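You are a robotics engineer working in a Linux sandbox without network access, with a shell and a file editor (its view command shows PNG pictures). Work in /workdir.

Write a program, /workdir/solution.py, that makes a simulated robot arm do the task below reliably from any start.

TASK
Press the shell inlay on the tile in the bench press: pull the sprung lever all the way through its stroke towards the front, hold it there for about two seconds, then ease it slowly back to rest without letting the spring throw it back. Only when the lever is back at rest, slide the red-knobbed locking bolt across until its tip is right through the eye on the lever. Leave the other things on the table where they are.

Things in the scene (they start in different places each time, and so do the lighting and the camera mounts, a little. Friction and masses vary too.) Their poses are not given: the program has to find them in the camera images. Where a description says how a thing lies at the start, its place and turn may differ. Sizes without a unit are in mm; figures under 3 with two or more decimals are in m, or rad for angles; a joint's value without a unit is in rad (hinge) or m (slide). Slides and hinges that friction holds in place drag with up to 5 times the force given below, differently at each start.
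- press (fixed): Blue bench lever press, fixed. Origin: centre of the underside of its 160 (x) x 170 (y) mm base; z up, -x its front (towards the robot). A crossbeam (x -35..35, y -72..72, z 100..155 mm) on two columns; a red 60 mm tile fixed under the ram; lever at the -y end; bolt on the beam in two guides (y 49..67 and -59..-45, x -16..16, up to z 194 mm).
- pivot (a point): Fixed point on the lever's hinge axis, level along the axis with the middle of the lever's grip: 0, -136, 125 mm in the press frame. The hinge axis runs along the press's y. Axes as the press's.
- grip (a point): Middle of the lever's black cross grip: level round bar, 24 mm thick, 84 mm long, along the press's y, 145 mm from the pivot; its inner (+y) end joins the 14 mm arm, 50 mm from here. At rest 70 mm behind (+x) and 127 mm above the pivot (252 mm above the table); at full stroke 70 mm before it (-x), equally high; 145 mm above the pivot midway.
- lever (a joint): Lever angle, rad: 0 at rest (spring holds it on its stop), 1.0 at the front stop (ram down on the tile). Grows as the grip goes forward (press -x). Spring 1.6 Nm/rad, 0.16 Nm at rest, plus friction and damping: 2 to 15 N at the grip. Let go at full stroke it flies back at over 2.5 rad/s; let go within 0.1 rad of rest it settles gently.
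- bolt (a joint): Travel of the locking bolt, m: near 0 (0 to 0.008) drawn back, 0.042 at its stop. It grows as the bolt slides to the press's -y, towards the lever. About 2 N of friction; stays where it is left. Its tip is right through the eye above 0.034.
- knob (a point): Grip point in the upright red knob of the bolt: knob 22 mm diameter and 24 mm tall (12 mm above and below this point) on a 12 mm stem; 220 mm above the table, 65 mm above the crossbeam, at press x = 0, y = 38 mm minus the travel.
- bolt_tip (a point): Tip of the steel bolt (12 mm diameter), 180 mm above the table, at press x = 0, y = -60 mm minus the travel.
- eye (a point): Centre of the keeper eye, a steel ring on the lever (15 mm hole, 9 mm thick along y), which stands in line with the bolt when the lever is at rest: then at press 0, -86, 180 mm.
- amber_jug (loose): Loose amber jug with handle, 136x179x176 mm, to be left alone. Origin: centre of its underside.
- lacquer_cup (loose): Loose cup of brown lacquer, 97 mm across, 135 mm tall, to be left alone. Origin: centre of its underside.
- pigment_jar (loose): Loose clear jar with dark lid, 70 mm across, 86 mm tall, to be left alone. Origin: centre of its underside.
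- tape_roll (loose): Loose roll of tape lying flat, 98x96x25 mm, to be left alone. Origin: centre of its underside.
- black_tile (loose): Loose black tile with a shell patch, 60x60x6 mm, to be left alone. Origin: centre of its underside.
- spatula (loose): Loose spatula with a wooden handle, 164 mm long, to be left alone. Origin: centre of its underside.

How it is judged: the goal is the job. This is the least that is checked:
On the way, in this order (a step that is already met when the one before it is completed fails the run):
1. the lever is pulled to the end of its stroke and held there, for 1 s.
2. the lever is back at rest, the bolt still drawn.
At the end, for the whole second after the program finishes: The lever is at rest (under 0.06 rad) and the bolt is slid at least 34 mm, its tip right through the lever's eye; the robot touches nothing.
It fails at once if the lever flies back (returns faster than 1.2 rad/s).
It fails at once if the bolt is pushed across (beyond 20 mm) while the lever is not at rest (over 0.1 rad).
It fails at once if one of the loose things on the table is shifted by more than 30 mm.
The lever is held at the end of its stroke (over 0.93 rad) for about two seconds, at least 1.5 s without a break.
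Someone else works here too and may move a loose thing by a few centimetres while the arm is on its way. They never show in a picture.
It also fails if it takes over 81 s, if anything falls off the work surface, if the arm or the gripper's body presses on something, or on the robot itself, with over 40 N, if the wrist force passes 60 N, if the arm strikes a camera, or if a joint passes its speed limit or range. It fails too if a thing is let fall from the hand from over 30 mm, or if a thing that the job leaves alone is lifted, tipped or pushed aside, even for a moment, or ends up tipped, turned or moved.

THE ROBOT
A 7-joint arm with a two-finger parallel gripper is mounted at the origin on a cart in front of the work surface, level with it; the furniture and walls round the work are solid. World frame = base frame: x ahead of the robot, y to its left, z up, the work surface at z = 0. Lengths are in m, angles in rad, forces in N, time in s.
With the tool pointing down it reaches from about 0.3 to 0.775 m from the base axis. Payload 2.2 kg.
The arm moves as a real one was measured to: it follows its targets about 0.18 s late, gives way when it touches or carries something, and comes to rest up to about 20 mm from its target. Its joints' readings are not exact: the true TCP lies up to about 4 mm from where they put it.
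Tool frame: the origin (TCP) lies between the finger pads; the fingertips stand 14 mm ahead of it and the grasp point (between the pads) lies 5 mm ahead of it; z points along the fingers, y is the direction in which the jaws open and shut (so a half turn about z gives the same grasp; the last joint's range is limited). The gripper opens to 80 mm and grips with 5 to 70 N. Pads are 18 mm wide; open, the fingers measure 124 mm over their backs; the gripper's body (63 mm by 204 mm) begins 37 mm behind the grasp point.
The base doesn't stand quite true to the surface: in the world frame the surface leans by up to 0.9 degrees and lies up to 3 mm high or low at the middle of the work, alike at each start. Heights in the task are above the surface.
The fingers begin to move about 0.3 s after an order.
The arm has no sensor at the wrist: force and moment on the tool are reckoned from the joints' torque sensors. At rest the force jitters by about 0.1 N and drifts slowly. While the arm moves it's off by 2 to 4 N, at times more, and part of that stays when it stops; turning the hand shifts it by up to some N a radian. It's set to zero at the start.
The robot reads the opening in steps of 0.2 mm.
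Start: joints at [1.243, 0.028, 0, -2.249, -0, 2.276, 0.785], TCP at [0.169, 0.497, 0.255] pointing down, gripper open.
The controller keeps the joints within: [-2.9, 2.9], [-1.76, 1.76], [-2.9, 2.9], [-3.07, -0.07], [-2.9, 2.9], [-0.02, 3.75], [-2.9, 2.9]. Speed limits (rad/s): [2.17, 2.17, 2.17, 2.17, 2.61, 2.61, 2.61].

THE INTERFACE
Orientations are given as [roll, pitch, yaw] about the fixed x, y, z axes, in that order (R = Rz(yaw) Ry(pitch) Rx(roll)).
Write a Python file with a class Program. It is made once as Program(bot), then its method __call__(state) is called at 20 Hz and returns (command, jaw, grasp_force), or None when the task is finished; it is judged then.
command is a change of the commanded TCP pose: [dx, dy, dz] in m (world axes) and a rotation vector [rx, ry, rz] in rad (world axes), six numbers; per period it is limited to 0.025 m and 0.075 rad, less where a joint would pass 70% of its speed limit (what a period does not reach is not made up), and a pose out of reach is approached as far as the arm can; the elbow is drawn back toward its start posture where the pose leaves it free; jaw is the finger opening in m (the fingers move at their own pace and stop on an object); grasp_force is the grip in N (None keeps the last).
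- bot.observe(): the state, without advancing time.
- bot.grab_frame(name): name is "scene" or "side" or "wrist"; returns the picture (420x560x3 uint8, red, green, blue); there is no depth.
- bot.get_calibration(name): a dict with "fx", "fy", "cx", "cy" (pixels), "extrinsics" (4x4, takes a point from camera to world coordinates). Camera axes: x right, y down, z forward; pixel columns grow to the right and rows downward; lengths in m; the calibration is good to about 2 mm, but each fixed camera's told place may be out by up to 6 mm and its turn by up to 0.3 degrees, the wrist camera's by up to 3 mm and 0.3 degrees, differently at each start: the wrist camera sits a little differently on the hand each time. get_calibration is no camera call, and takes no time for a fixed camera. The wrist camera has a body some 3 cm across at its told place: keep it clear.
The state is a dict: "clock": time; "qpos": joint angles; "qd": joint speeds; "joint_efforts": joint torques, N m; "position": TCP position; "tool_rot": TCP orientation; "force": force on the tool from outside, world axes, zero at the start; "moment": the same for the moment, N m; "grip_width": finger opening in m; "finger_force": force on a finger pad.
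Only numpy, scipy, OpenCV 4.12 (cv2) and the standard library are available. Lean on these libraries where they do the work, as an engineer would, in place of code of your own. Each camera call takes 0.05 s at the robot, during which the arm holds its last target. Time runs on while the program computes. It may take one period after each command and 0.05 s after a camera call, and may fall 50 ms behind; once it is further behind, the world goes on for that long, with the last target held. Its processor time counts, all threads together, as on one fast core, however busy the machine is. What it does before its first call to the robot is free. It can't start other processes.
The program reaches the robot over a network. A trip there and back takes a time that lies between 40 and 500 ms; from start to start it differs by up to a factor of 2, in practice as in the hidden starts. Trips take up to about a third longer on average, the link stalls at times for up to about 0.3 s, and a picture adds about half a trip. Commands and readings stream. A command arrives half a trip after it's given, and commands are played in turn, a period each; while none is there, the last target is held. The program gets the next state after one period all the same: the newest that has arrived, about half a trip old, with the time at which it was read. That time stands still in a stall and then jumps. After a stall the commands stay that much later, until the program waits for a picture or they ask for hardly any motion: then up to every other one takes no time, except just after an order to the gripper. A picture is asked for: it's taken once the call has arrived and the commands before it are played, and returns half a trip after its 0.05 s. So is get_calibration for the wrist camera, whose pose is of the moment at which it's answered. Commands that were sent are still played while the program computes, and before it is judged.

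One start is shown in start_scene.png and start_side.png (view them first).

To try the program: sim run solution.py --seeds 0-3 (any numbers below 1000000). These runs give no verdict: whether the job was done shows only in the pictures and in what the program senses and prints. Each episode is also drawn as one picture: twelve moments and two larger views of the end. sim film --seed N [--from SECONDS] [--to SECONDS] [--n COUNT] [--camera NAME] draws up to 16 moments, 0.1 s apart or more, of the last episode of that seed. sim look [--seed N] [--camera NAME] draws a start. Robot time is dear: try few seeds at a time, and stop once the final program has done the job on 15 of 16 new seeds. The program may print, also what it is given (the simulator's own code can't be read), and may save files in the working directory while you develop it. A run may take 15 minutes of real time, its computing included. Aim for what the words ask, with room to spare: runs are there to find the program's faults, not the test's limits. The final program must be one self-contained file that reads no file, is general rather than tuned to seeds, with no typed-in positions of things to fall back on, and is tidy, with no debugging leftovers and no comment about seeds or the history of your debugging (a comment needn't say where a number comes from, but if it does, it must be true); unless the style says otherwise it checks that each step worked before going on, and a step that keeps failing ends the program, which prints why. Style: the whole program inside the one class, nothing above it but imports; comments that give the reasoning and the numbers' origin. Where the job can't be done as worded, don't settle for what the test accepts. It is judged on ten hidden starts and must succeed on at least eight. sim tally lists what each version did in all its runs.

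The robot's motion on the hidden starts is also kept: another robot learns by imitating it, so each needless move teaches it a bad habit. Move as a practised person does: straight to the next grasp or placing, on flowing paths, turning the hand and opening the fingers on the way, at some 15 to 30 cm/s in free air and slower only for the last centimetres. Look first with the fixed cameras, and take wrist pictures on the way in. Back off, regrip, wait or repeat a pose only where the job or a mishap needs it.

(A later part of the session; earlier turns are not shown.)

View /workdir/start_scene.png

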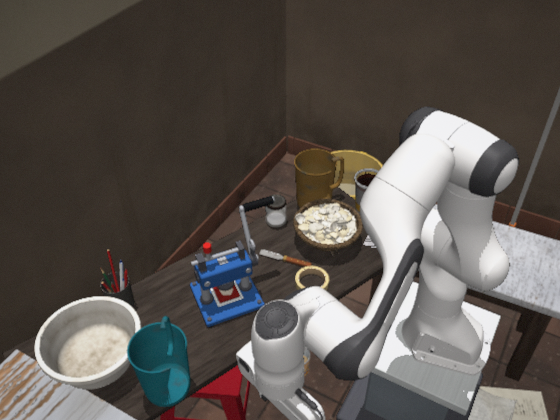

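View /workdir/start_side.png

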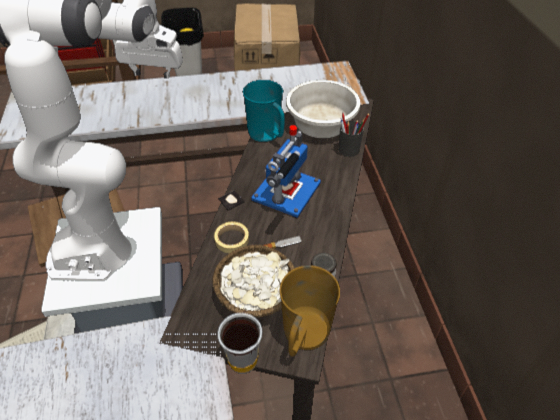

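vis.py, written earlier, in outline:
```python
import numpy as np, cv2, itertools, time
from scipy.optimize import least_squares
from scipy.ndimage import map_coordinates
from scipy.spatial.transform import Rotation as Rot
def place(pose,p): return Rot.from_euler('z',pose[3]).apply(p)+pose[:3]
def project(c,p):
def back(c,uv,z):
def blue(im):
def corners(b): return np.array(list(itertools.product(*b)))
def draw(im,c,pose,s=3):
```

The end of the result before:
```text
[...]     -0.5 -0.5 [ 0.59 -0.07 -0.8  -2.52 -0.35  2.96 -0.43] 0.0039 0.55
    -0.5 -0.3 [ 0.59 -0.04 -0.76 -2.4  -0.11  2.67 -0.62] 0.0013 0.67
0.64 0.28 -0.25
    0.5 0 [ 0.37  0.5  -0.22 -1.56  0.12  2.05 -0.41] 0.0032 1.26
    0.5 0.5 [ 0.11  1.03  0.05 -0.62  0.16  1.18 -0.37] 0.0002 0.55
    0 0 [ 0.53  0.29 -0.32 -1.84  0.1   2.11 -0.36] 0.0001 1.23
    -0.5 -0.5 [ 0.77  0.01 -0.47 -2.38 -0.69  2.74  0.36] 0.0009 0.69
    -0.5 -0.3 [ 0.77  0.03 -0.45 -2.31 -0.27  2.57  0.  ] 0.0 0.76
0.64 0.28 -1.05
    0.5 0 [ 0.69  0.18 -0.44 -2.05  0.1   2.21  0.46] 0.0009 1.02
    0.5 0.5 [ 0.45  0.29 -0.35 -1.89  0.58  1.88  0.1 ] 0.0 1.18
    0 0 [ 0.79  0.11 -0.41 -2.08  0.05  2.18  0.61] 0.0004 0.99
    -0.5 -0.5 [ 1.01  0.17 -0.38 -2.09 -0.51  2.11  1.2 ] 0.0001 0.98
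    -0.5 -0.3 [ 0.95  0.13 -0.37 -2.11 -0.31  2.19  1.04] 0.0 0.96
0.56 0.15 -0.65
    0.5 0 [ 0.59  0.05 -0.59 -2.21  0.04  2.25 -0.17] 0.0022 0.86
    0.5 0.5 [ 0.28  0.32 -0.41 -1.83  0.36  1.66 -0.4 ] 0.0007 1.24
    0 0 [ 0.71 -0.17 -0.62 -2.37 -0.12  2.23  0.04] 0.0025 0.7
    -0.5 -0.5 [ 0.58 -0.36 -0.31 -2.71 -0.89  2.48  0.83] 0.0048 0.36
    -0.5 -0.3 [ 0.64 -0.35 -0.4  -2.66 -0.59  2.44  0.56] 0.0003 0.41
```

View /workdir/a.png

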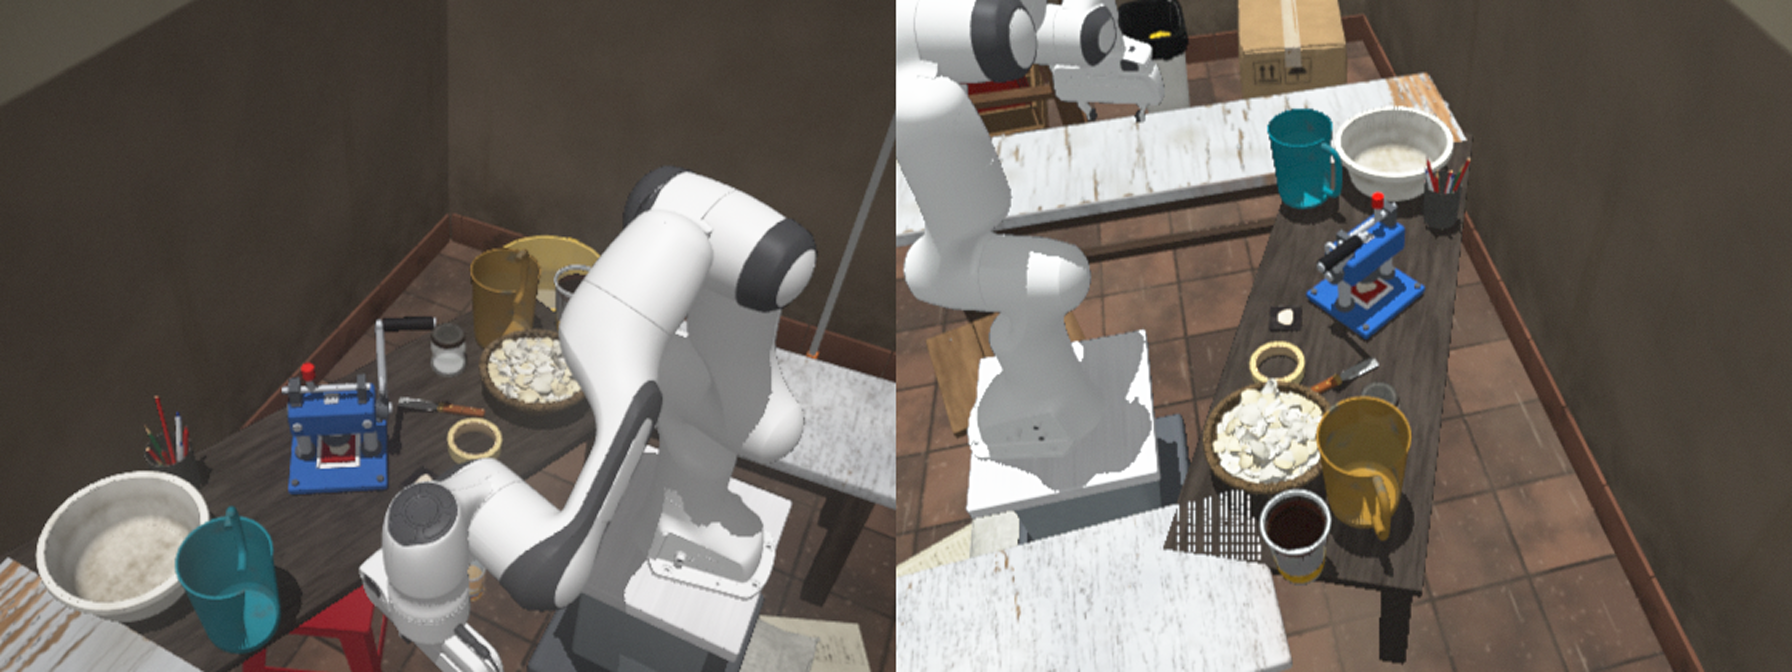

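```bash
cd /workdir; cat > t.py <<'E'
import pickle,glob,numpy as np
from vis import *
d=pickle.load(open(sorted(glob.glob('/workdir/data/cap*'))[1],'rb'))
a,b=d['scene'][1],d['side'][1]
A=lambda u,v:(u/1.6,v/1.6);B=lambda u,v:((u-896)/1.6,v/1.6)
for z in (-.7,-.75,-.8):
    print(z,[back(a,A(*p),z).round(2) for p in [(455,232),(300,395)]],[back(b,B(*p),z).round(2) for p in [(1357,35),(1470,250),(1580,480)]])
print('table',[back(b,B(*p),0).round(2) for p in [(1465,210),(1422,592),(1275,220),(1165,548)]])
for z in (.15,.18,.21,.24): print('teal',z,back(a,A(226,560),z).round(3),back(b,B(1300,128),z).round(3), 'pen',back(a,A(158,398),z).round(3),back(b,B(1468,158),z).round(3))
E
python3 t.py
```

```text
-0.7 [array([ 1.17, -1.38, -0.7 ]), array([ 1.19, -0.45, -0.7 ])] [array([ 1.1 ,  2.39, -0.7 ]), array([ 1.13,  0.92, -0.7 ]), array([ 1.11,  0.02, -0.7 ])]
-0.75 [array([ 1.2 , -1.44, -0.75]), array([ 1.22, -0.49, -0.75])] [array([ 1.12,  2.48, -0.75]), array([ 1.15,  0.97, -0.75]), array([ 1.14,  0.04, -0.75])]
-0.8 [array([ 1.23, -1.5 , -0.8 ]), array([ 1.25, -0.52, -0.8 ])] [array([ 1.15,  2.57, -0.8 ]), array([ 1.17,  1.02, -0.8 ]), array([ 1.16,  0.07, -0.8 ])]
table [array([0.84, 0.34, 0.  ]), array([ 0.51, -0.46,  0.  ]), array([0.44, 0.41, 0.  ]), array([ 0.15, -0.3 ,  0.  ])]
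teal 0.15 [0.52  0.468 0.15 ] [0.523 0.509 0.15 ] pen [0.826 0.274 0.15 ] [0.83  0.322 0.15 ]
teal 0.18 [0.503 0.481 0.18 ] [0.517 0.465 0.18 ] pen [0.8   0.292 0.18 ] [0.814 0.284 0.18 ]
teal 0.21 [0.486 0.494 0.21 ] [0.51  0.422 0.21 ] pen [0.775 0.31  0.21 ] [0.798 0.246 0.21 ]
teal 0.24 [0.468 0.507 0.24 ] [0.503 0.378 0.24 ] pen [0.749 0.328 0.24 ] [0.782 0.208 0.24 ]
```

```bash
cd /workdir; cat >> vis.py <<'E'
E
cat > vis2.py <<'E'
from vis import *
def outline(im):
    m=blue(im); n,l,s,ce=cv2.connectedComponentsWithStats(cv2.dilate(m,np.ones((9,9))))
    m[l!=1+np.argmax(s[1:,4])]=0
    m=cv2.morphologyEx(m,cv2.MORPH_OPEN,np.ones((2,2)),anchor=(0,0)) if 0 else m
    cs,_=cv2.findContours(m,cv2.RETR_EXTERNAL,cv2.CHAIN_APPROX_NONE)
    return np.vstack([c[:,0] for c in cs if len(c)>20]).astype(float),m
CO=[corners(b) for b in BOXES]
def sd(c,pose,pts):
    out=[]
    for C in CO:
        uv=project(c,place(pose,C)); h=uv[cv2.convexHull(uv.astype(np.float32),returnPoints=False)[:,0]]
        e=np.roll(h,-1,0)-h; n=np.c_[e[:,1],-e[:,0]]/np.linalg.norm(e,axis=1)[:,None]
        out.append((pts@n.T-(h*n).sum(1)).max(1))
    return np.minimum(*out)
def rob(d,s): return np.where(d>0,d/np.sqrt(1+d/s/2*(d>0)),d/np.sqrt(1+(d/s)**2))
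if __name__=='__main__':
    import glob,pickle
    rows=[]
    for f in sorted(glob.glob('data/cap*')):
        d=pickle.load(open(f,'rb')); V=[d['scene'],d['side']]
        pose,b=coarse(V); r=[];print(pose.round(3))
        for im,c in V:
            t=time.time()
            pts,m=outline(im); p=pose.copy()
            for s in (4,1):
                R=least_squares(lambda x:rob(sd(c,np.r_[x[:2],0,x[2]],pts),s),p[[0,1,3]],x_scale=[.01,.01,.1],ftol=1e-3)
                p[[0,1,3]]=R.x
            print('   ',p.round(4),len(pts),(abs(sd(c,p,pts))<1.5).mean().round(2),round(time.time()-t,3))
            o=draw(im,c,p); u,v=(project(c,place(p,[0,-.03,.12]))*3).astype(int)
            r.append(o[v-200:v+200,u-200:u+200])
        rows.append(np.hstack(r))
    cv2.imwrite('a.png',np.vstack([np.hstack(rows[i:i+2]) for i in range(2,10,2)])[...,::-1])
E
python3 vis2.py
```

View /workdir/a.png

```text
[ 0.513  0.241  0.    -0.349]
    [ 0.5268  0.2451  0.     -0.334 ] 453 0.28 0.024
    [ 0.5242  0.2488  0.     -0.3132] 403 0.44 0.01
[ 0.565  0.136  0.    -0.977]
    [ 0.5717  0.1333  0.     -0.9813] 289 0.57 0.009
    [ 0.5718  0.1479  0.     -0.9875] 302 0.43 0.009
[ 0.594  0.208  0.    -0.768]
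    [ 0.6009  0.2096  0.     -0.7429] 279 0.66 0.007
    [ 0.6056  0.2224  0.     -0.7139] 361 0.44 0.01
[ 0.605  0.039  0.    -0.489]
    [ 0.621   0.0391  0.     -0.4938] 397 0.36 0.011
    [ 0.6153  0.0496  0.     -0.4777] 432 0.43 0.01
[ 0.61   0.261  0.    -0.559]
    [ 0.6044  0.2846  0.     -0.8162] 414 0.3 0.011
    [ 0.6092  0.2889  0.     -0.855 ] 277 0.46 0.01
[ 0.566  0.091  0.    -0.768]
    [ 0.5762  0.0908  0.     -0.84  ] 274 0.67 0.009
    [ 0.5685  0.1054  0.     -0.8285] 340 0.4 0.011
[ 0.63   0.189  0.    -0.838]
    [ 0.6394  0.1851  0.     -0.8711] 272 0.65 0.007
    [ 0.6344  0.2056  0.     -0.8598] 317 0.42 0.009
[ 0.493  0.248  0.    -0.349]
    [ 0.498   0.2506  0.     -0.4343] 439 0.17 0.01
    [ 0.5038  0.2626  0.     -0.4033] 379 0.43 0.009
[ 0.497  0.18   0.    -0.349]
    [ 0.5046  0.1854  0.     -0.5444] 356 0.26 0.01
    [ 0.4969  0.1984  0.     -0.5443] 360 0.31 0.013
[ 0.557  0.183  0.    -0.349]
    [ 0.5726  0.181   0.     -0.3704] 414 0.29 0.01
    [ 0.5664  0.1979  0.     -0.3472] 406 0.42 0.013
```

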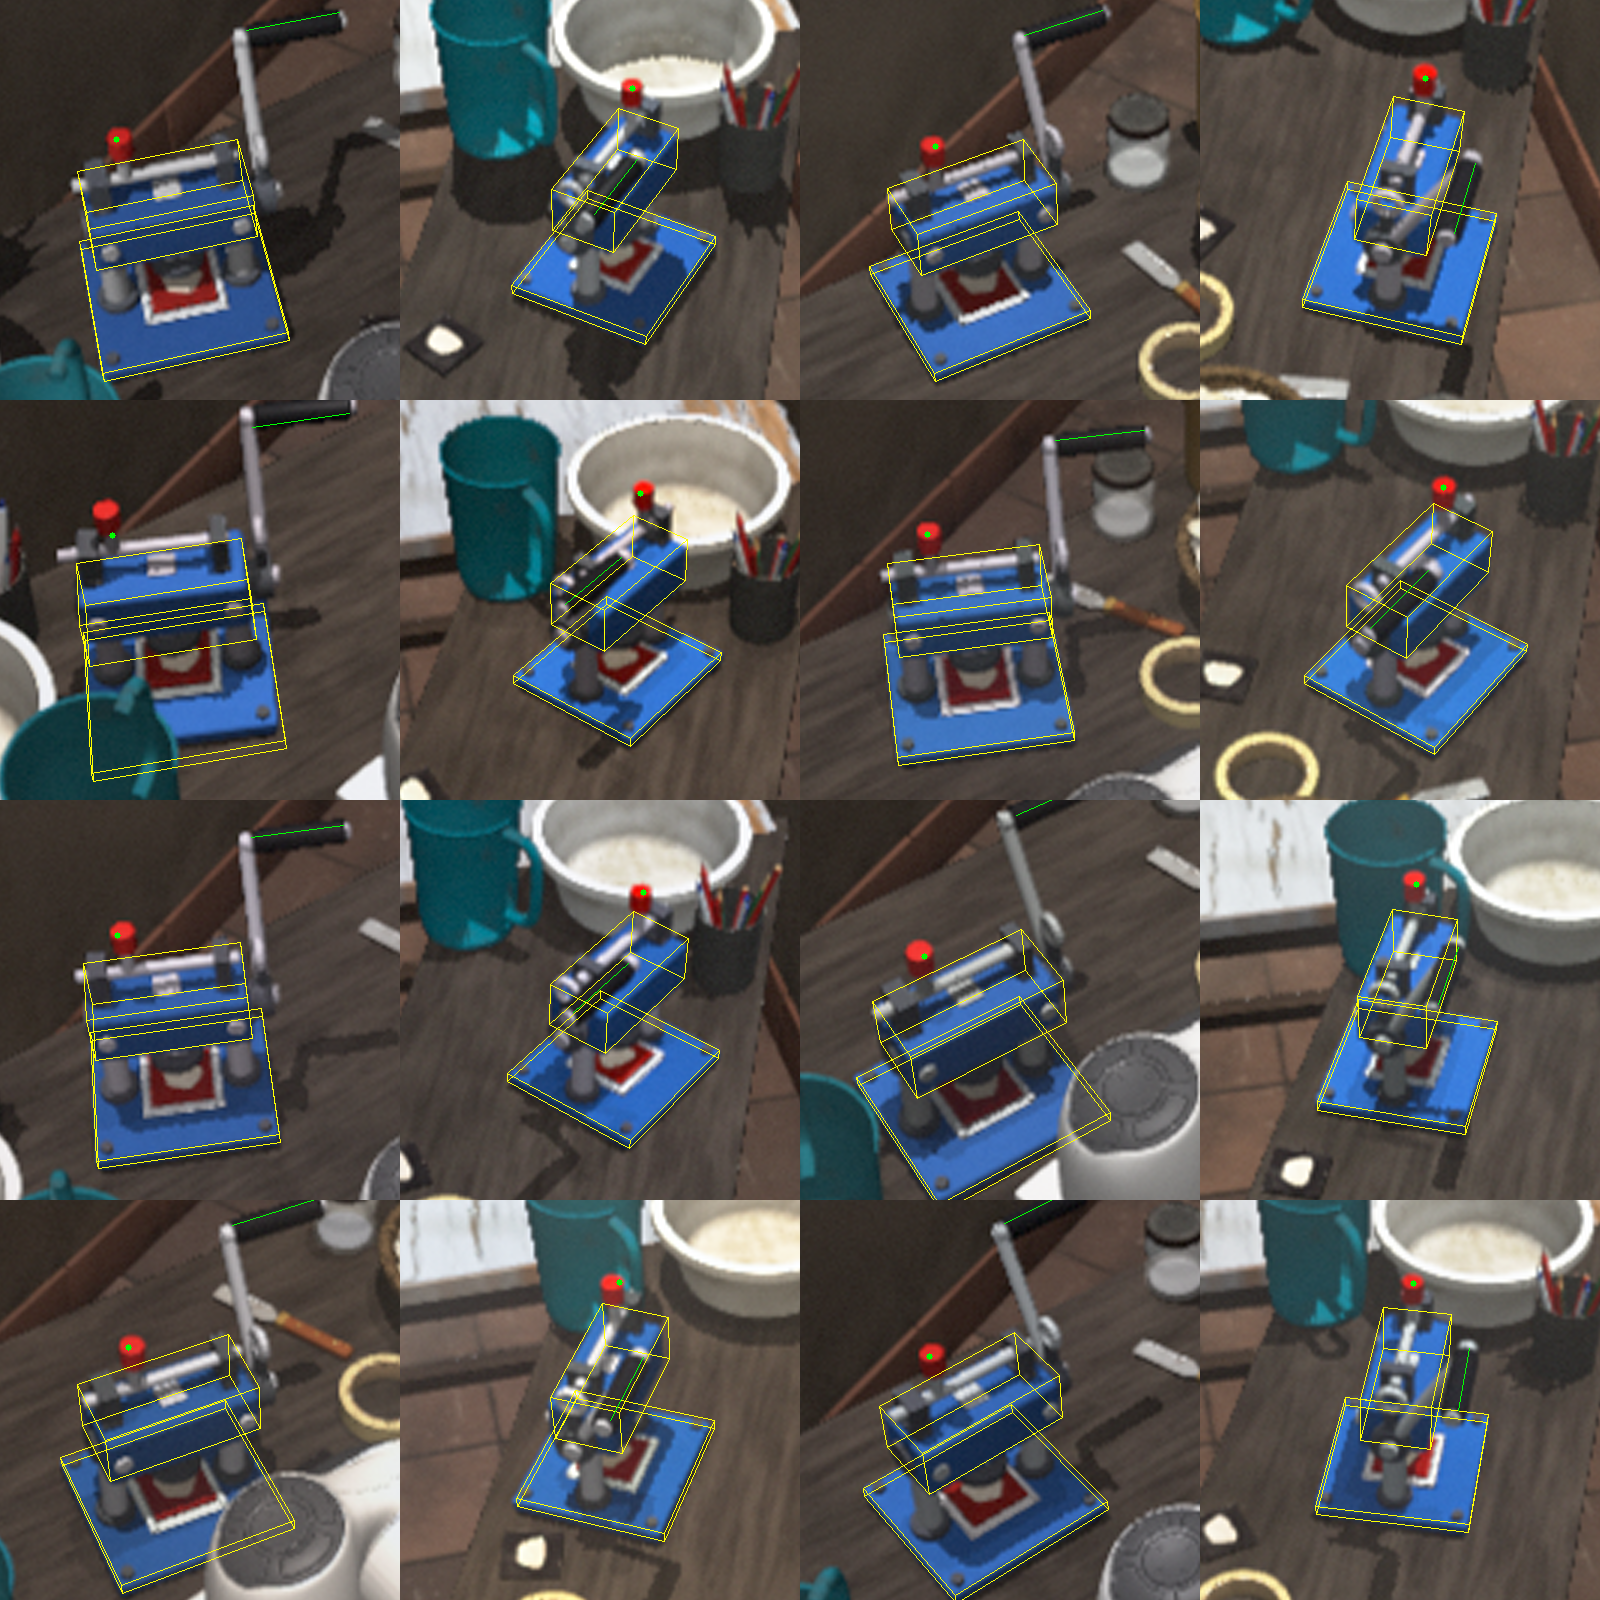

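```bash
cd /workdir; python3 - <<'E'
v=open('vis.py').read().split("if __name__")[0]; v2=open('vis2.py').read().split("if __name__")[0].replace('from vis import *','')
open('exp1.py','w').write(v+v2+'''
import pickle,os
class Program:
    def __init__(s,bot): s.bot=bot; s.g=s.job(); s.log=[]; s.pics=[]
    def __call__(s,st):
        s.st=st; r=next(s.g,None)
        s.log.append((st,s.p.copy(),s.R.as_rotvec()))
        if r is None: pickle.dump((s.log,s.pics,s.pose,s.V),open('data/e1_%d.pkl'%(time.time()*1000),'wb'))
        return r
    def step(s,p,R):
        c=np.r_[p-s.p,(R*s.R.inv()).as_rotvec()]; s.p,s.R=p,R; return c,.08,None
    def move(s,p,R,T,via=None):
        p0,R0=s.p,s.R; n=int(T*20); rv=(R*R0.inv()).as_rotvec(); via=(p0+p)/2 if via is None else via
        for i in range(1,n+1):
            t=i/n; u=t*t*(3-2*t)
            yield s.step((1-u)**2*p0+2*u*(1-u)*via+u*u*p,Rot.from_rotvec(rv*u)*R0)
    def wait(s,n):
        for i in range(n): yield s.step(s.p,s.R)
    def pic(s):
        a=s.bot.observe(); im=s.bot.grab_frame('wrist'); b=s.bot.observe(); c=s.bot.get_calibration('wrist'); s.pics.append((im,c,a,b,s.bot.observe()))
    def job(s):
        s.p=s.st['position'].copy(); s.R=Rot.from_euler('xyz',s.st['tool_rot'])
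        s.V=V=[(s.bot.grab_frame(n),s.bot.get_calibration(n)) for n in ('scene','side')]
        pose,_=coarse(V); P=[]
        for im,c in V:
            pts,m=outline(im); p=pose.copy()
            for k in (4,1): p[[0,1,3]]=least_squares(lambda x:rob(sd(c,np.r_[x[:2],0,x[2]],pts),k),p[[0,1,3]],x_scale=[.01,.01,.1],ftol=1e-3).x
            P.append(p)
        s.pose=pose=np.mean(P,0)
        H=lambda t:Rot.from_euler('z',pose[3])*Rot.from_euler('y',t)*Rot.from_euler('xyz',[np.pi,0,np.pi/2])
        yield from s.move(place(pose,[0.02,-.02,.37]),H(0),2.6)
        s.pic()
        yield from s.wait(10); s.pic()
        yield from s.move(place(pose,[.1,-.136,.31]),H(.5),1.2)
        yield from s.wait(20); s.pic()
        yield from s.move(place(pose,[0,.035,.29]),H(0),1.4)
        yield from s.wait(20); s.pic()
        for d in ([0,-.03,0],[0,.03,0]):
            yield from s.move(s.p+Rot.from_euler('z',pose[3]).apply(d),H(0),1.5)
            yield from s.wait(10)
''')
E
sim run exp1.py --seeds 0-1; cat > t.py <<'E'
import pickle,glob,numpy as np,cv2
from vis import *
np.set_printoptions(precision=1,suppress=True,linewidth=170)
rows=[]
for f in sorted(glob.glob('data/e1*')):
    log,pics,pose,V=pickle.load(open(f,'rb')); print(pose.tolist())
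    for i,(st,p,rv) in enumerate(log):
        if i%4==0: print(i,round(st['clock'],2),p*1000,(st['position']-p)*1000,np.degrees((Rot.from_euler('xyz',st['tool_rot'])*Rot.from_rotvec(rv).inv()).as_rotvec()),st['force'])
    for im,c,a,b,e in pics: print([round(x['clock'],3) for x in (a,b,e)],b['position']*1000,e['position']*1000,np.abs(b['qd']).max().round(3).item())
    rows.append(np.hstack([draw(p[0],p[1],pose,1) for p in pics[1:]]))
cv2.imwrite('a.png',np.vstack(rows)[...,::-1])
E
python3 t.py
```

View /workdir/a.png

```text
seed 0: ran (15.18 s)
  peaks (forces smoothed over 0.04 s; joint_speed as a share of its limit): {'wrist_N': 0.93, 'joint_speed': 0.24}
seed 1: ran (15.63 s, 0.05 s of it while the program computed)
  peaks (forces smoothed over 0.04 s; joint_speed as a share of its limit): {'wrist_N': 0.94, 'joint_speed': 0.28}
seed 0 drawn, picture: /workdir/pics/film_12_0.png
seed 1 drawn, picture: /workdir/pics/film_12_1.png
2 run
[0.5254590483736052, 0.24696192186518923, 0.0, -0.3236131875599615]
0 0.0 [169.3 496.2 252.2] [-0.4  0.3 -0.1] [-0.  0. -0.] [0. 0. 0.]
4 0.77 [178.4 489.4 255.1] [-9.6  7.1 -3.1] [-0.  0. -0.] [-0.   0.1  0. ]
8 0.97 [198.2 474.7 261.4] [-29.2  21.8  -9.4] [-0.  0. -0.] [-0.6  0.3 -0. ]
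12 1.17 [226.5 453.6 270.5] [-50.2  40.3 -18.4] [-0.  -0.  -0.7] [-1.1  0.9  0.4]
16 1.36 [261.4 427.6 281.6] [-64.5  57.5 -27.5] [ 0.1 -0.1 -1. ] [-1.6  1.5  1.4]
20 1.56 [300.9 398.2 294.2] [-73.2  67.8 -32.1] [ 0.3 -0.1 -1.1] [0.3 2.4 0.7]
24 1.76 [342.8 367.  307.6] [-80.   72.9 -33.1] [ 0.5  0.  -1.2] [-1.1  1.  -0.3]
28 1.96 [385.3 335.4 321.2] [-84.6  74.4 -34.4] [ 0.6  0.  -1.3] [-0.6  2.1  0.7]
32 2.17 [426.2 304.9 334.3] [-84.5  68.2 -36. ] [ 0.8 -0.  -1.3] [-1.8  1.5 -2.5]
36 2.36 [463.6 277.1 346.2] [-83.1  63.7 -34.6] [ 1.  -0.1 -1.3] [-0.1  2.4 -1.7]
40 2.57 [495.5 253.3 356.4] [-75.9  52.7 -26.9] [ 1.3 -0.4 -1.2] [-0.6  1.8 -1.2]
44 2.77 [519.8 235.2 364.2] [-64.6  40.7 -20.3] [ 1.1 -0.8 -1.1] [-1.3  2.1 -1.2]
48 2.96 [534.5 224.3 368.9] [-48.3  27.9 -15.9] [ 0.5 -1.2 -1. ] [-1.9  1.5 -0.2]
52 3.15 [538.1 221.6 370. ] [-27.3  13.1 -10.2] [ 0.1 -1.3 -0.9] [-0.4  3.  -0.4]
56 3.84 [538.1 221.6 370. ] [-3.  -0.5 -4.1] [-0.2 -1.2 -0.8] [-0.2  2.6 -1.1]
60 4.03 [538.1 221.6 370. ] [-3.1 -0.4 -4.1] [-0.2 -1.2 -0.8] [-0.3  2.5 -1.1]
64 4.71 [539.7 215.8 367.4] [-4.6  5.6 -1.7] [-0.5 -2.3 -0.8] [-0.6  2.4 -1.4]
68 4.91 [546.1 193.8 357.7] [-11.   27.6   8. ] [-2.  -6.6 -0.8] [-0.6  2.6 -1.1]
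72 5.1 [555.1 162.4 343.7] [-20.3  53.1  19.8] [ -3.9 -11.5  -0.8] [0.2 4.5 0.4]
76 5.3 [564.7 129.1 329. ] [-26.2  64.4  26.2] [ -4.9 -13.9  -0.9] [-0.1  4.   1. ]
80 5.51 [572.7 101.4 316.7] [-26.2  57.8  24.4] [ -4.7 -12.9  -0.9] [0.4 1.9 0. ]
84 5.7 [576.8  86.9 310.3] [-21.7  39.7  16.4] [-3.7 -9.4 -1. ] [-0.   1.4 -0.6]
88 5.91 [577.   86.2 310. ] [-12.6  10.9   2.7] [-2.  -3.8 -1.1] [ 0.7  1.9 -1.7]
92 6.11 [577.   86.2 310. ] [-5.6 -2.8 -6.1] [-1.2 -1.  -1.1] [ 0.6  1.1 -2.3]
96 6.31 [577.   86.2 310. ] [-3.  -0.7 -7. ] [-0.8 -0.6 -0.8] [-0.9  0.7 -3. ]
100 6.51 [577.   86.2 310. ] [-2.3  2.5 -5.4] [-0.3 -0.7 -0.5] [-0.1  0.1 -3.2]
104 6.7 [577.   86.2 310. ] [-2.1  2.8 -5.4] [ 0.2 -0.6 -0.5] [ 0.   0.3 -3.1]
108 7.38 [575.7  92.4 309.4] [-0.8 -2.7 -4.9] [ 1.3  0.3 -0.3] [ 0.8  0.1 -2.9]
112 7.58 [570.7 116.5 306.9] [  4.2 -26.5  -2.4] [ 2.4  3.7 -0.3] [ 0.6  0.  -2.9]
116 7.78 [563.2 152.5 303.2] [ 12.4 -56.5   0.9] [4.  8.4 0.3] [ 1.7 -1.2 -1.4]
120 7.97 [554.6 193.6 298.9] [ 24.8 -76.6   2.2] [ 5.2 11.3  0.4] [ 3.9 -2.7 -1.1]
124 8.18 [546.4 232.9 294.9] [ 28.9 -75.9   2.2] [ 5.1 11.7  0.5] [ 3.1 -0.9 -0.5]
128 8.38 [540.  263.8 291.7] [ 25.1 -61.9   2.5] [ 4.3 10.4  0.7] [ 1.4 -0.3 -0.2]
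132 8.58 [536.7 279.4 290.1] [ 17.1 -37.7   0.5] [3.  7.2 0.8] [ 0.8 -0.2 -0.6]
136 8.78 [536.6 280.1 290. ] [ 8.4 -9.8 -2.9] [1.6 3.4 0.9] [ 0.9  1.5 -0.5]
140 8.97 [536.6 280.1 290. ] [ 3.5  4.8 -5.1] [0.9 1.4 0.9] [-0.4  1.2  0.1]
144 9.18 [536.6 280.1 290. ] [ 3.1  5.6 -5.1] [0.8 1.1 0.9] [ 0.5 -0.1  0.1]
148 9.38 [536.6 280.1 290. ] [ 3.1  5.6 -4.7] [0.8 1.1 0.9] [ 0.2  0.4 -0. ]
152 9.57 [536.6 280.1 290. ] [ 3.3  5.3 -4.8] [0.8 1.1 0.8] [0.3 0.7 0.1]
156 10.26 [536.3 279.3 290. ] [ 4.   5.1 -4.8] [0.8 1.1 0.7] [-0.3  1.1  0.2]
160 10.45 [535.3 276.2 290. ] [ 5.1  8.2 -4.8] [0.8 1.1 0.7] [-0.2  1.2  0.3]
164 10.65 [533.7 271.5 290. ] [ 6.6 12.1 -4.9] [0.8 1.1 0.7] [-0.   1.6  0.1]
168 10.86 [531.8 265.9 290. ] [ 7.8 14.7 -5. ] [0.7 1.1 0.5] [1.1 2.4 0.4]
172 11.06 [530.  260.4 290. ] [ 8.3 16.  -5. ] [0.7 1.  0.2] [ 1.7  3.  -0.2]
176 11.26 [528.4 255.6 290. ] [ 7.9 15.7 -4.8] [ 0.6  1.  -0.2] [ 1.5  1.8 -0.7]
180 11.45 [527.3 252.5 290. ] [ 6.9 14.  -4.7] [ 0.5  1.  -0.5] [ 2.   1.4 -0.2]
184 11.66 [527.  251.7 290. ] [ 5.1 10.3 -4.6] [ 0.4  0.9 -0.8] [ 2.2  1.2 -0.5]
188 11.86 [527.  251.7 290. ] [ 3.7  7.5 -4.6] [ 0.4  0.9 -1. ] [ 1.8  0.7 -1. ]
192 12.06 [527.  251.7 290. ] [ 3.   6.4 -4.5] [ 0.4  0.9 -1. ] [ 2.   0.5 -0.9]
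196 12.26 [527.3 252.5 290. ] [ 2.6  5.6 -4.6] [ 0.4  0.9 -1. ] [ 2.1  0.5 -0.9]
200 12.46 [528.4 255.6 290. ] [ 1.5  2.4 -4.6] [ 0.4  0.9 -1. ] [ 2.   0.4 -0.7]
204 12.65 [530.  260.4 290. ] [-0.  -2.3 -4.6] [ 0.4  0.9 -1. ] [ 1.9  0.5 -0.6]
208 12.86 [531.8 265.9 290. ] [-1.8 -7.6 -4.6] [ 0.4  0.8 -1. ] [ 1.8  0.3 -0.6]
212 13.06 [533.7 271.5 290. ] [ -4.6 -10.8  -4.4] [ 0.4  0.8 -0.8] [ 1.9 -1.1 -0.3]
216 13.25 [535.3 276.2 290. ] [ -7.6 -11.9  -4.2] [ 0.5  0.7 -0.4] [ 1.7 -1.2 -0. ]
220 13.46 [536.3 279.3 290. ] [ -8.9 -10.9  -2.4] [ 0.6  0.5 -0. ] [ 1.6 -0.9  0.4]
224 13.66 [536.6 280.1 290. ] [-7.8 -7.6 -1.6] [0.7 0.3 0.3] [ 1.3 -0.9  0.3]
228 13.86 [536.6 280.1 290. ] [-6.2 -4.4 -2.3] [0.7 0.3 0.5] [ 1.2  0.2 -0.5]
232 14.06 [536.6 280.1 290. ] [-5.3 -3.2 -2.7] [0.7 0.2 0.5] [ 0.9  0.4 -0.5]
[3.15, 3.475, 3.642] [533.7 219.5 365.7] [535.4 219.8 365.8] 0.094
[4.133, 4.425, 4.6] [535.1 221.3 365.8] [535.2 221.4 365.7] 0.07
[6.808, 7.117, 7.275] [574.9  89.7 304.4] [575.   89.7 304.5] 0.057
[9.683, 9.992, 10.158] [540.3 284.6 285.2] [540.4 284.5 285.2] 0.002
[0.5717549353288934, 0.1405640190572247, 0.0, -0.9843832292807388]
0 0.0 [169.3 496.1 252.2] [-0.4  0.4 -0.1] [-0.  0.  0.] [0. 0. 0.]
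4 0.63 [179.2 486.6 255.1] [-10.3  10.   -3.1] [-0.  0.  1.] [-0.  -0.1 -0.1]
8 0.83 [200.4 466.  261.4] [-31.   30.3  -9.4] [-0.   0.   2.9] [-0.6  0.3  0.5]
12 1.03 [230.9 436.6 270.5] [-51.2  54.9 -19.2] [-0.2  0.   4.6] [-0.5  1.5  0. ]
16 1.23 [268.5 400.3 281.6] [-63.8  74.1 -27.2] [-0.1  0.   5.3] [ 0.1  0.8 -1.5]
20 1.44 [310.9 359.3 294.2] [-70.4  84.3 -29.6] [0.3 0.  6. ] [ 0.1  2.3 -0.8]
24 1.64 [356.1 315.7 307.6] [-75.5  89.3 -30. ] [ 0.3 -0.   6.6] [ 1.9  1.3 -0.9]
28 1.83 [401.7 271.6 321.2] [-79.5  91.8 -30.6] [ 0.4 -0.1  7. ] [ 1.5  1.1 -1.2]
32 2.04 [445.8 229.1 334.3] [-79.3  84.6 -32.2] [ 0.6 -0.2  6.8] [ 1.4  2.  -2.7]
36 2.24 [486.1 190.2 346.2] [-78.   76.8 -30.9] [ 0.9 -0.4  6.3] [ 0.4  0.9 -1.7]
40 2.44 [520.3 157.1 356.4] [-73.7  65.2 -23.3] [ 1.2 -0.9  5.6] [ 1.7 -0.1 -1.2]
44 2.63 [546.5 131.8 364.2] [-63.9  51.8 -18. ] [ 0.7 -1.3  4.6] [ 3.9 -1.1 -1. ]
48 2.83 [562.3 116.5 368.9] [-46.6  34.7 -13.9] [ 0.1 -1.5  3. ] [ 2.6 -1.6 -0.7]
52 3.04 [566.2 112.8 370. ] [-23.8  14.4  -8.4] [-0.2 -1.4  0.9] [ 4.5 -0.1 -1.1]
56 3.63 [566.2 112.8 370. ] [-3.1 -0.1 -4.2] [-0.5 -1.2 -0.7] [ 2.9 -2.6 -0.8]
60 3.84 [566.2 112.8 370. ] [-3.1  0.3 -4.1] [-0.5 -1.2 -0.6] [ 2.9 -2.7 -0.9]
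64 4.42 [563.9 107.2 367.4] [-0.7  5.9 -1.7] [-1.4 -1.8 -0.7] [ 2.9 -2.3 -0.8]
68 4.62 [555.4  85.9 357.7] [ 7.7 27.1  7.9] [-5.3 -4.4 -0.7] [ 2.9 -2.2 -0.6]
72 4.82 [543.3  55.6 343.7] [18.1 51.3 20. ] [-9.5 -6.8 -0.9] [ 3.5 -0.2 -0.4]
76 5.03 [530.4  23.4 329. ] [25.6 60.  26.5] [-11.5  -7.7  -0.9] [ 3.2 -0.4 -0.3]
80 5.22 [519.7  -3.3 316.7] [24.1 54.1 24.4] [-11.   -7.   -0.8] [ 3.6 -1.7  1.7]
84 5.42 [514.1 -17.3 310.3] [15.7 34.6 16.3] [-7.9 -4.8 -0.9] [ 3.9 -2.   0.4]
88 5.62 [513.8 -18.  310. ] [ 5.  10.3  4.7] [-3.7 -1.9 -0.9] [ 3.1 -1.5  0.1]
92 5.83 [513.8 -18.  310. ] [-0.9 -3.  -3.2] [-1.6 -0.5 -1.1] [ 4.  -1.5 -0.3]
96 6.03 [513.8 -18.  310. ] [-1.2 -1.  -4. ] [-1.3 -0.3 -0.8] [ 4.3 -1.6 -0.3]
100 6.22 [513.8 -18.  310. ] [-1.1  1.2 -4.2] [-1.2 -0.3 -0.5] [ 4.3 -2.1 -1. ]
104 6.43 [513.8 -18.  310. ] [-1.1  0.9 -4.4] [-1.  -0.3 -0.6] [ 4.5 -1.9 -0.8]
108 7.02 [516.6 -12.3 309.4] [-3.9 -4.5 -4. ] [ 0.   0.2 -0.6] [ 4.  -1.5 -0.8]
112 7.21 [527.4   9.8 306.9] [-14.7 -26.2  -1.5] [ 3.   2.2 -0.5] [ 4.1 -1.6 -0.9]
116 7.41 [543.6  42.8 303.2] [-28.3 -51.7   2.2] [7.3 4.6 0.2] [ 3.5 -3.6 -1.2]
120 7.62 [562.   80.5 298.9] [-33.4 -67.1   6.3] [10.1  5.6  0.4] [ 4.9 -2.7 -0.7]
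124 7.82 [579.7 116.6 294.9] [-35.3 -68.2   8.1] [10.3  5.8  0.5] [ 4.3 -3.5 -0.1]
128 8.02 [593.6 144.9 291.7] [-35.4 -56.8   5.3] [8.8 5.2 0.7] [ 3.5 -2.8  0.4]
132 8.22 [600.6 159.3 290.1] [-28.4 -36.2   2.5] [5.9 3.5 0.8] [ 2.6 -2.5  0.4]
136 8.42 [600.9 159.9 290. ] [-16.4 -10.8  -0.7] [2.5 1.4 0.9] [ 1.5 -2.9  0.7]
140 8.62 [600.9 159.9 290. ] [-9.5  1.  -3.2] [1.  0.6 0.9] [ 2.9 -2.7 -0.3]
144 8.82 [600.9 159.9 290. ] [-7.5  1.5 -3.1] [0.9 0.4 0.9] [ 2.3 -2.5 -0.4]
148 9.02 [600.9 159.9 290. ] [-7.2  1.6 -2.6] [1.  0.4 0.9] [ 2.3 -2.5 -0.4]
152 9.22 [600.9 159.9 290. ] [-7.2  1.6 -2.6] [1.  0.4 0.9] [ 2.3 -2.7 -0.4]
156 9.84 [600.2 159.5 290. ] [-6.5  2.1 -2.6] [1.  0.4 0.9] [ 2.4 -2.9 -0.3]
160 10.04 [597.5 157.6 290. ] [-3.7  3.9 -2.6] [1.  0.4 0.9] [ 2.3 -2.8 -0.3]
164 10.22 [593.3 154.9 290. ] [ 0.4  6.7 -2.6] [1.  0.4 0.9] [ 2.4 -2.8 -0.3]
168 10.44 [588.4 151.6 290. ] [ 5.5  9.4 -2.6] [0.9 0.4 0.9] [ 2.5 -2.3 -0.2]
172 10.63 [583.5 148.4 290. ] [10.5 11.3 -2.8] [0.9 0.4 0.7] [ 3.  -1.8  0.1]
176 10.82 [579.4 145.6 290. ] [13.  11.8 -4.9] [0.8 0.7 0.6] [ 3.6 -1.4  1.2]
180 11.03 [576.6 143.8 290. ] [11.6 10.5 -5.4] [0.7 0.8 0.4] [ 4.5 -0.9 -0.4]
184 11.24 [575.9 143.3 290. ] [ 7.8  8.2 -4.7] [0.7 0.7 0.3] [ 3.7 -1.7 -1.5]
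188 11.44 [575.9 143.3 290. ] [ 4.8  6.6 -4.4] [0.7 0.7 0.2] [ 3.3 -1.5 -1.7]
192 11.63 [575.9 143.3 290. ] [ 3.8  6.2 -4.4] [0.7 0.7 0.2] [ 3.4 -1.3 -1.5]
196 11.83 [576.6 143.8 290. ] [ 3.   5.7 -4.6] [0.7 0.7 0.2] [ 3.7 -1.4 -1.6]
200 12.04 [579.4 145.6 290. ] [ 0.2  3.9 -4.6] [0.7 0.7 0.2] [ 3.7 -1.4 -1.6]
204 12.22 [583.5 148.4 290. ] [-3.9  1.1 -4.6] [0.7 0.7 0.2] [ 3.6 -1.3 -1.6]
208 12.43 [588.4 151.6 290. ] [-8.6 -2.1 -4.5] [0.8 0.6 0.2] [ 3.3 -1.3 -1.6]
212 12.62 [593.3 154.9 290. ] [-13.1  -5.2  -4.3] [0.8 0.6 0.2] [ 3.3 -1.3 -1.8]
216 12.83 [597.5 157.6 290. ] [-15.5  -7.2  -2.4] [0.8 0.3 0.2] [ 3.2 -1.6 -1.7]
220 13.03 [600.2 159.5 290. ] [-13.9  -6.3  -1.4] [0.9 0.  0.4] [ 2.9 -2.9 -1. ]
224 13.24 [600.9 159.9 290. ] [-9.7 -3.7 -2.3] [ 1.  -0.2  0.5] [ 2.6 -3.1 -0.6]
228 13.43 [600.9 159.9 290. ] [-6.4 -2.  -3. ] [ 1.  -0.3  0.6] [ 1.2 -2.9 -0.3]
232 13.63 [600.9 159.9 290. ] [-5.1 -1.4 -3.1] [ 1.  -0.3  0.6] [ 1.2 -3.1 -0.3]
[3.042, 3.3, 3.442] [560.6 111.7 365.5] [563.  111.1 365.7] 0.12
[3.942, 4.2, 4.333] [563.2 113.  365.7] [563.2 113.  365.7] 0.086
[6.525, 6.783, 6.917] [512.7 -16.8 305.4] [512.7 -16.8 305.4] 0.076
[9.325, 9.583, 9.733] [593.7 161.5 287.4] [593.7 161.5 287.4] 0.002
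```

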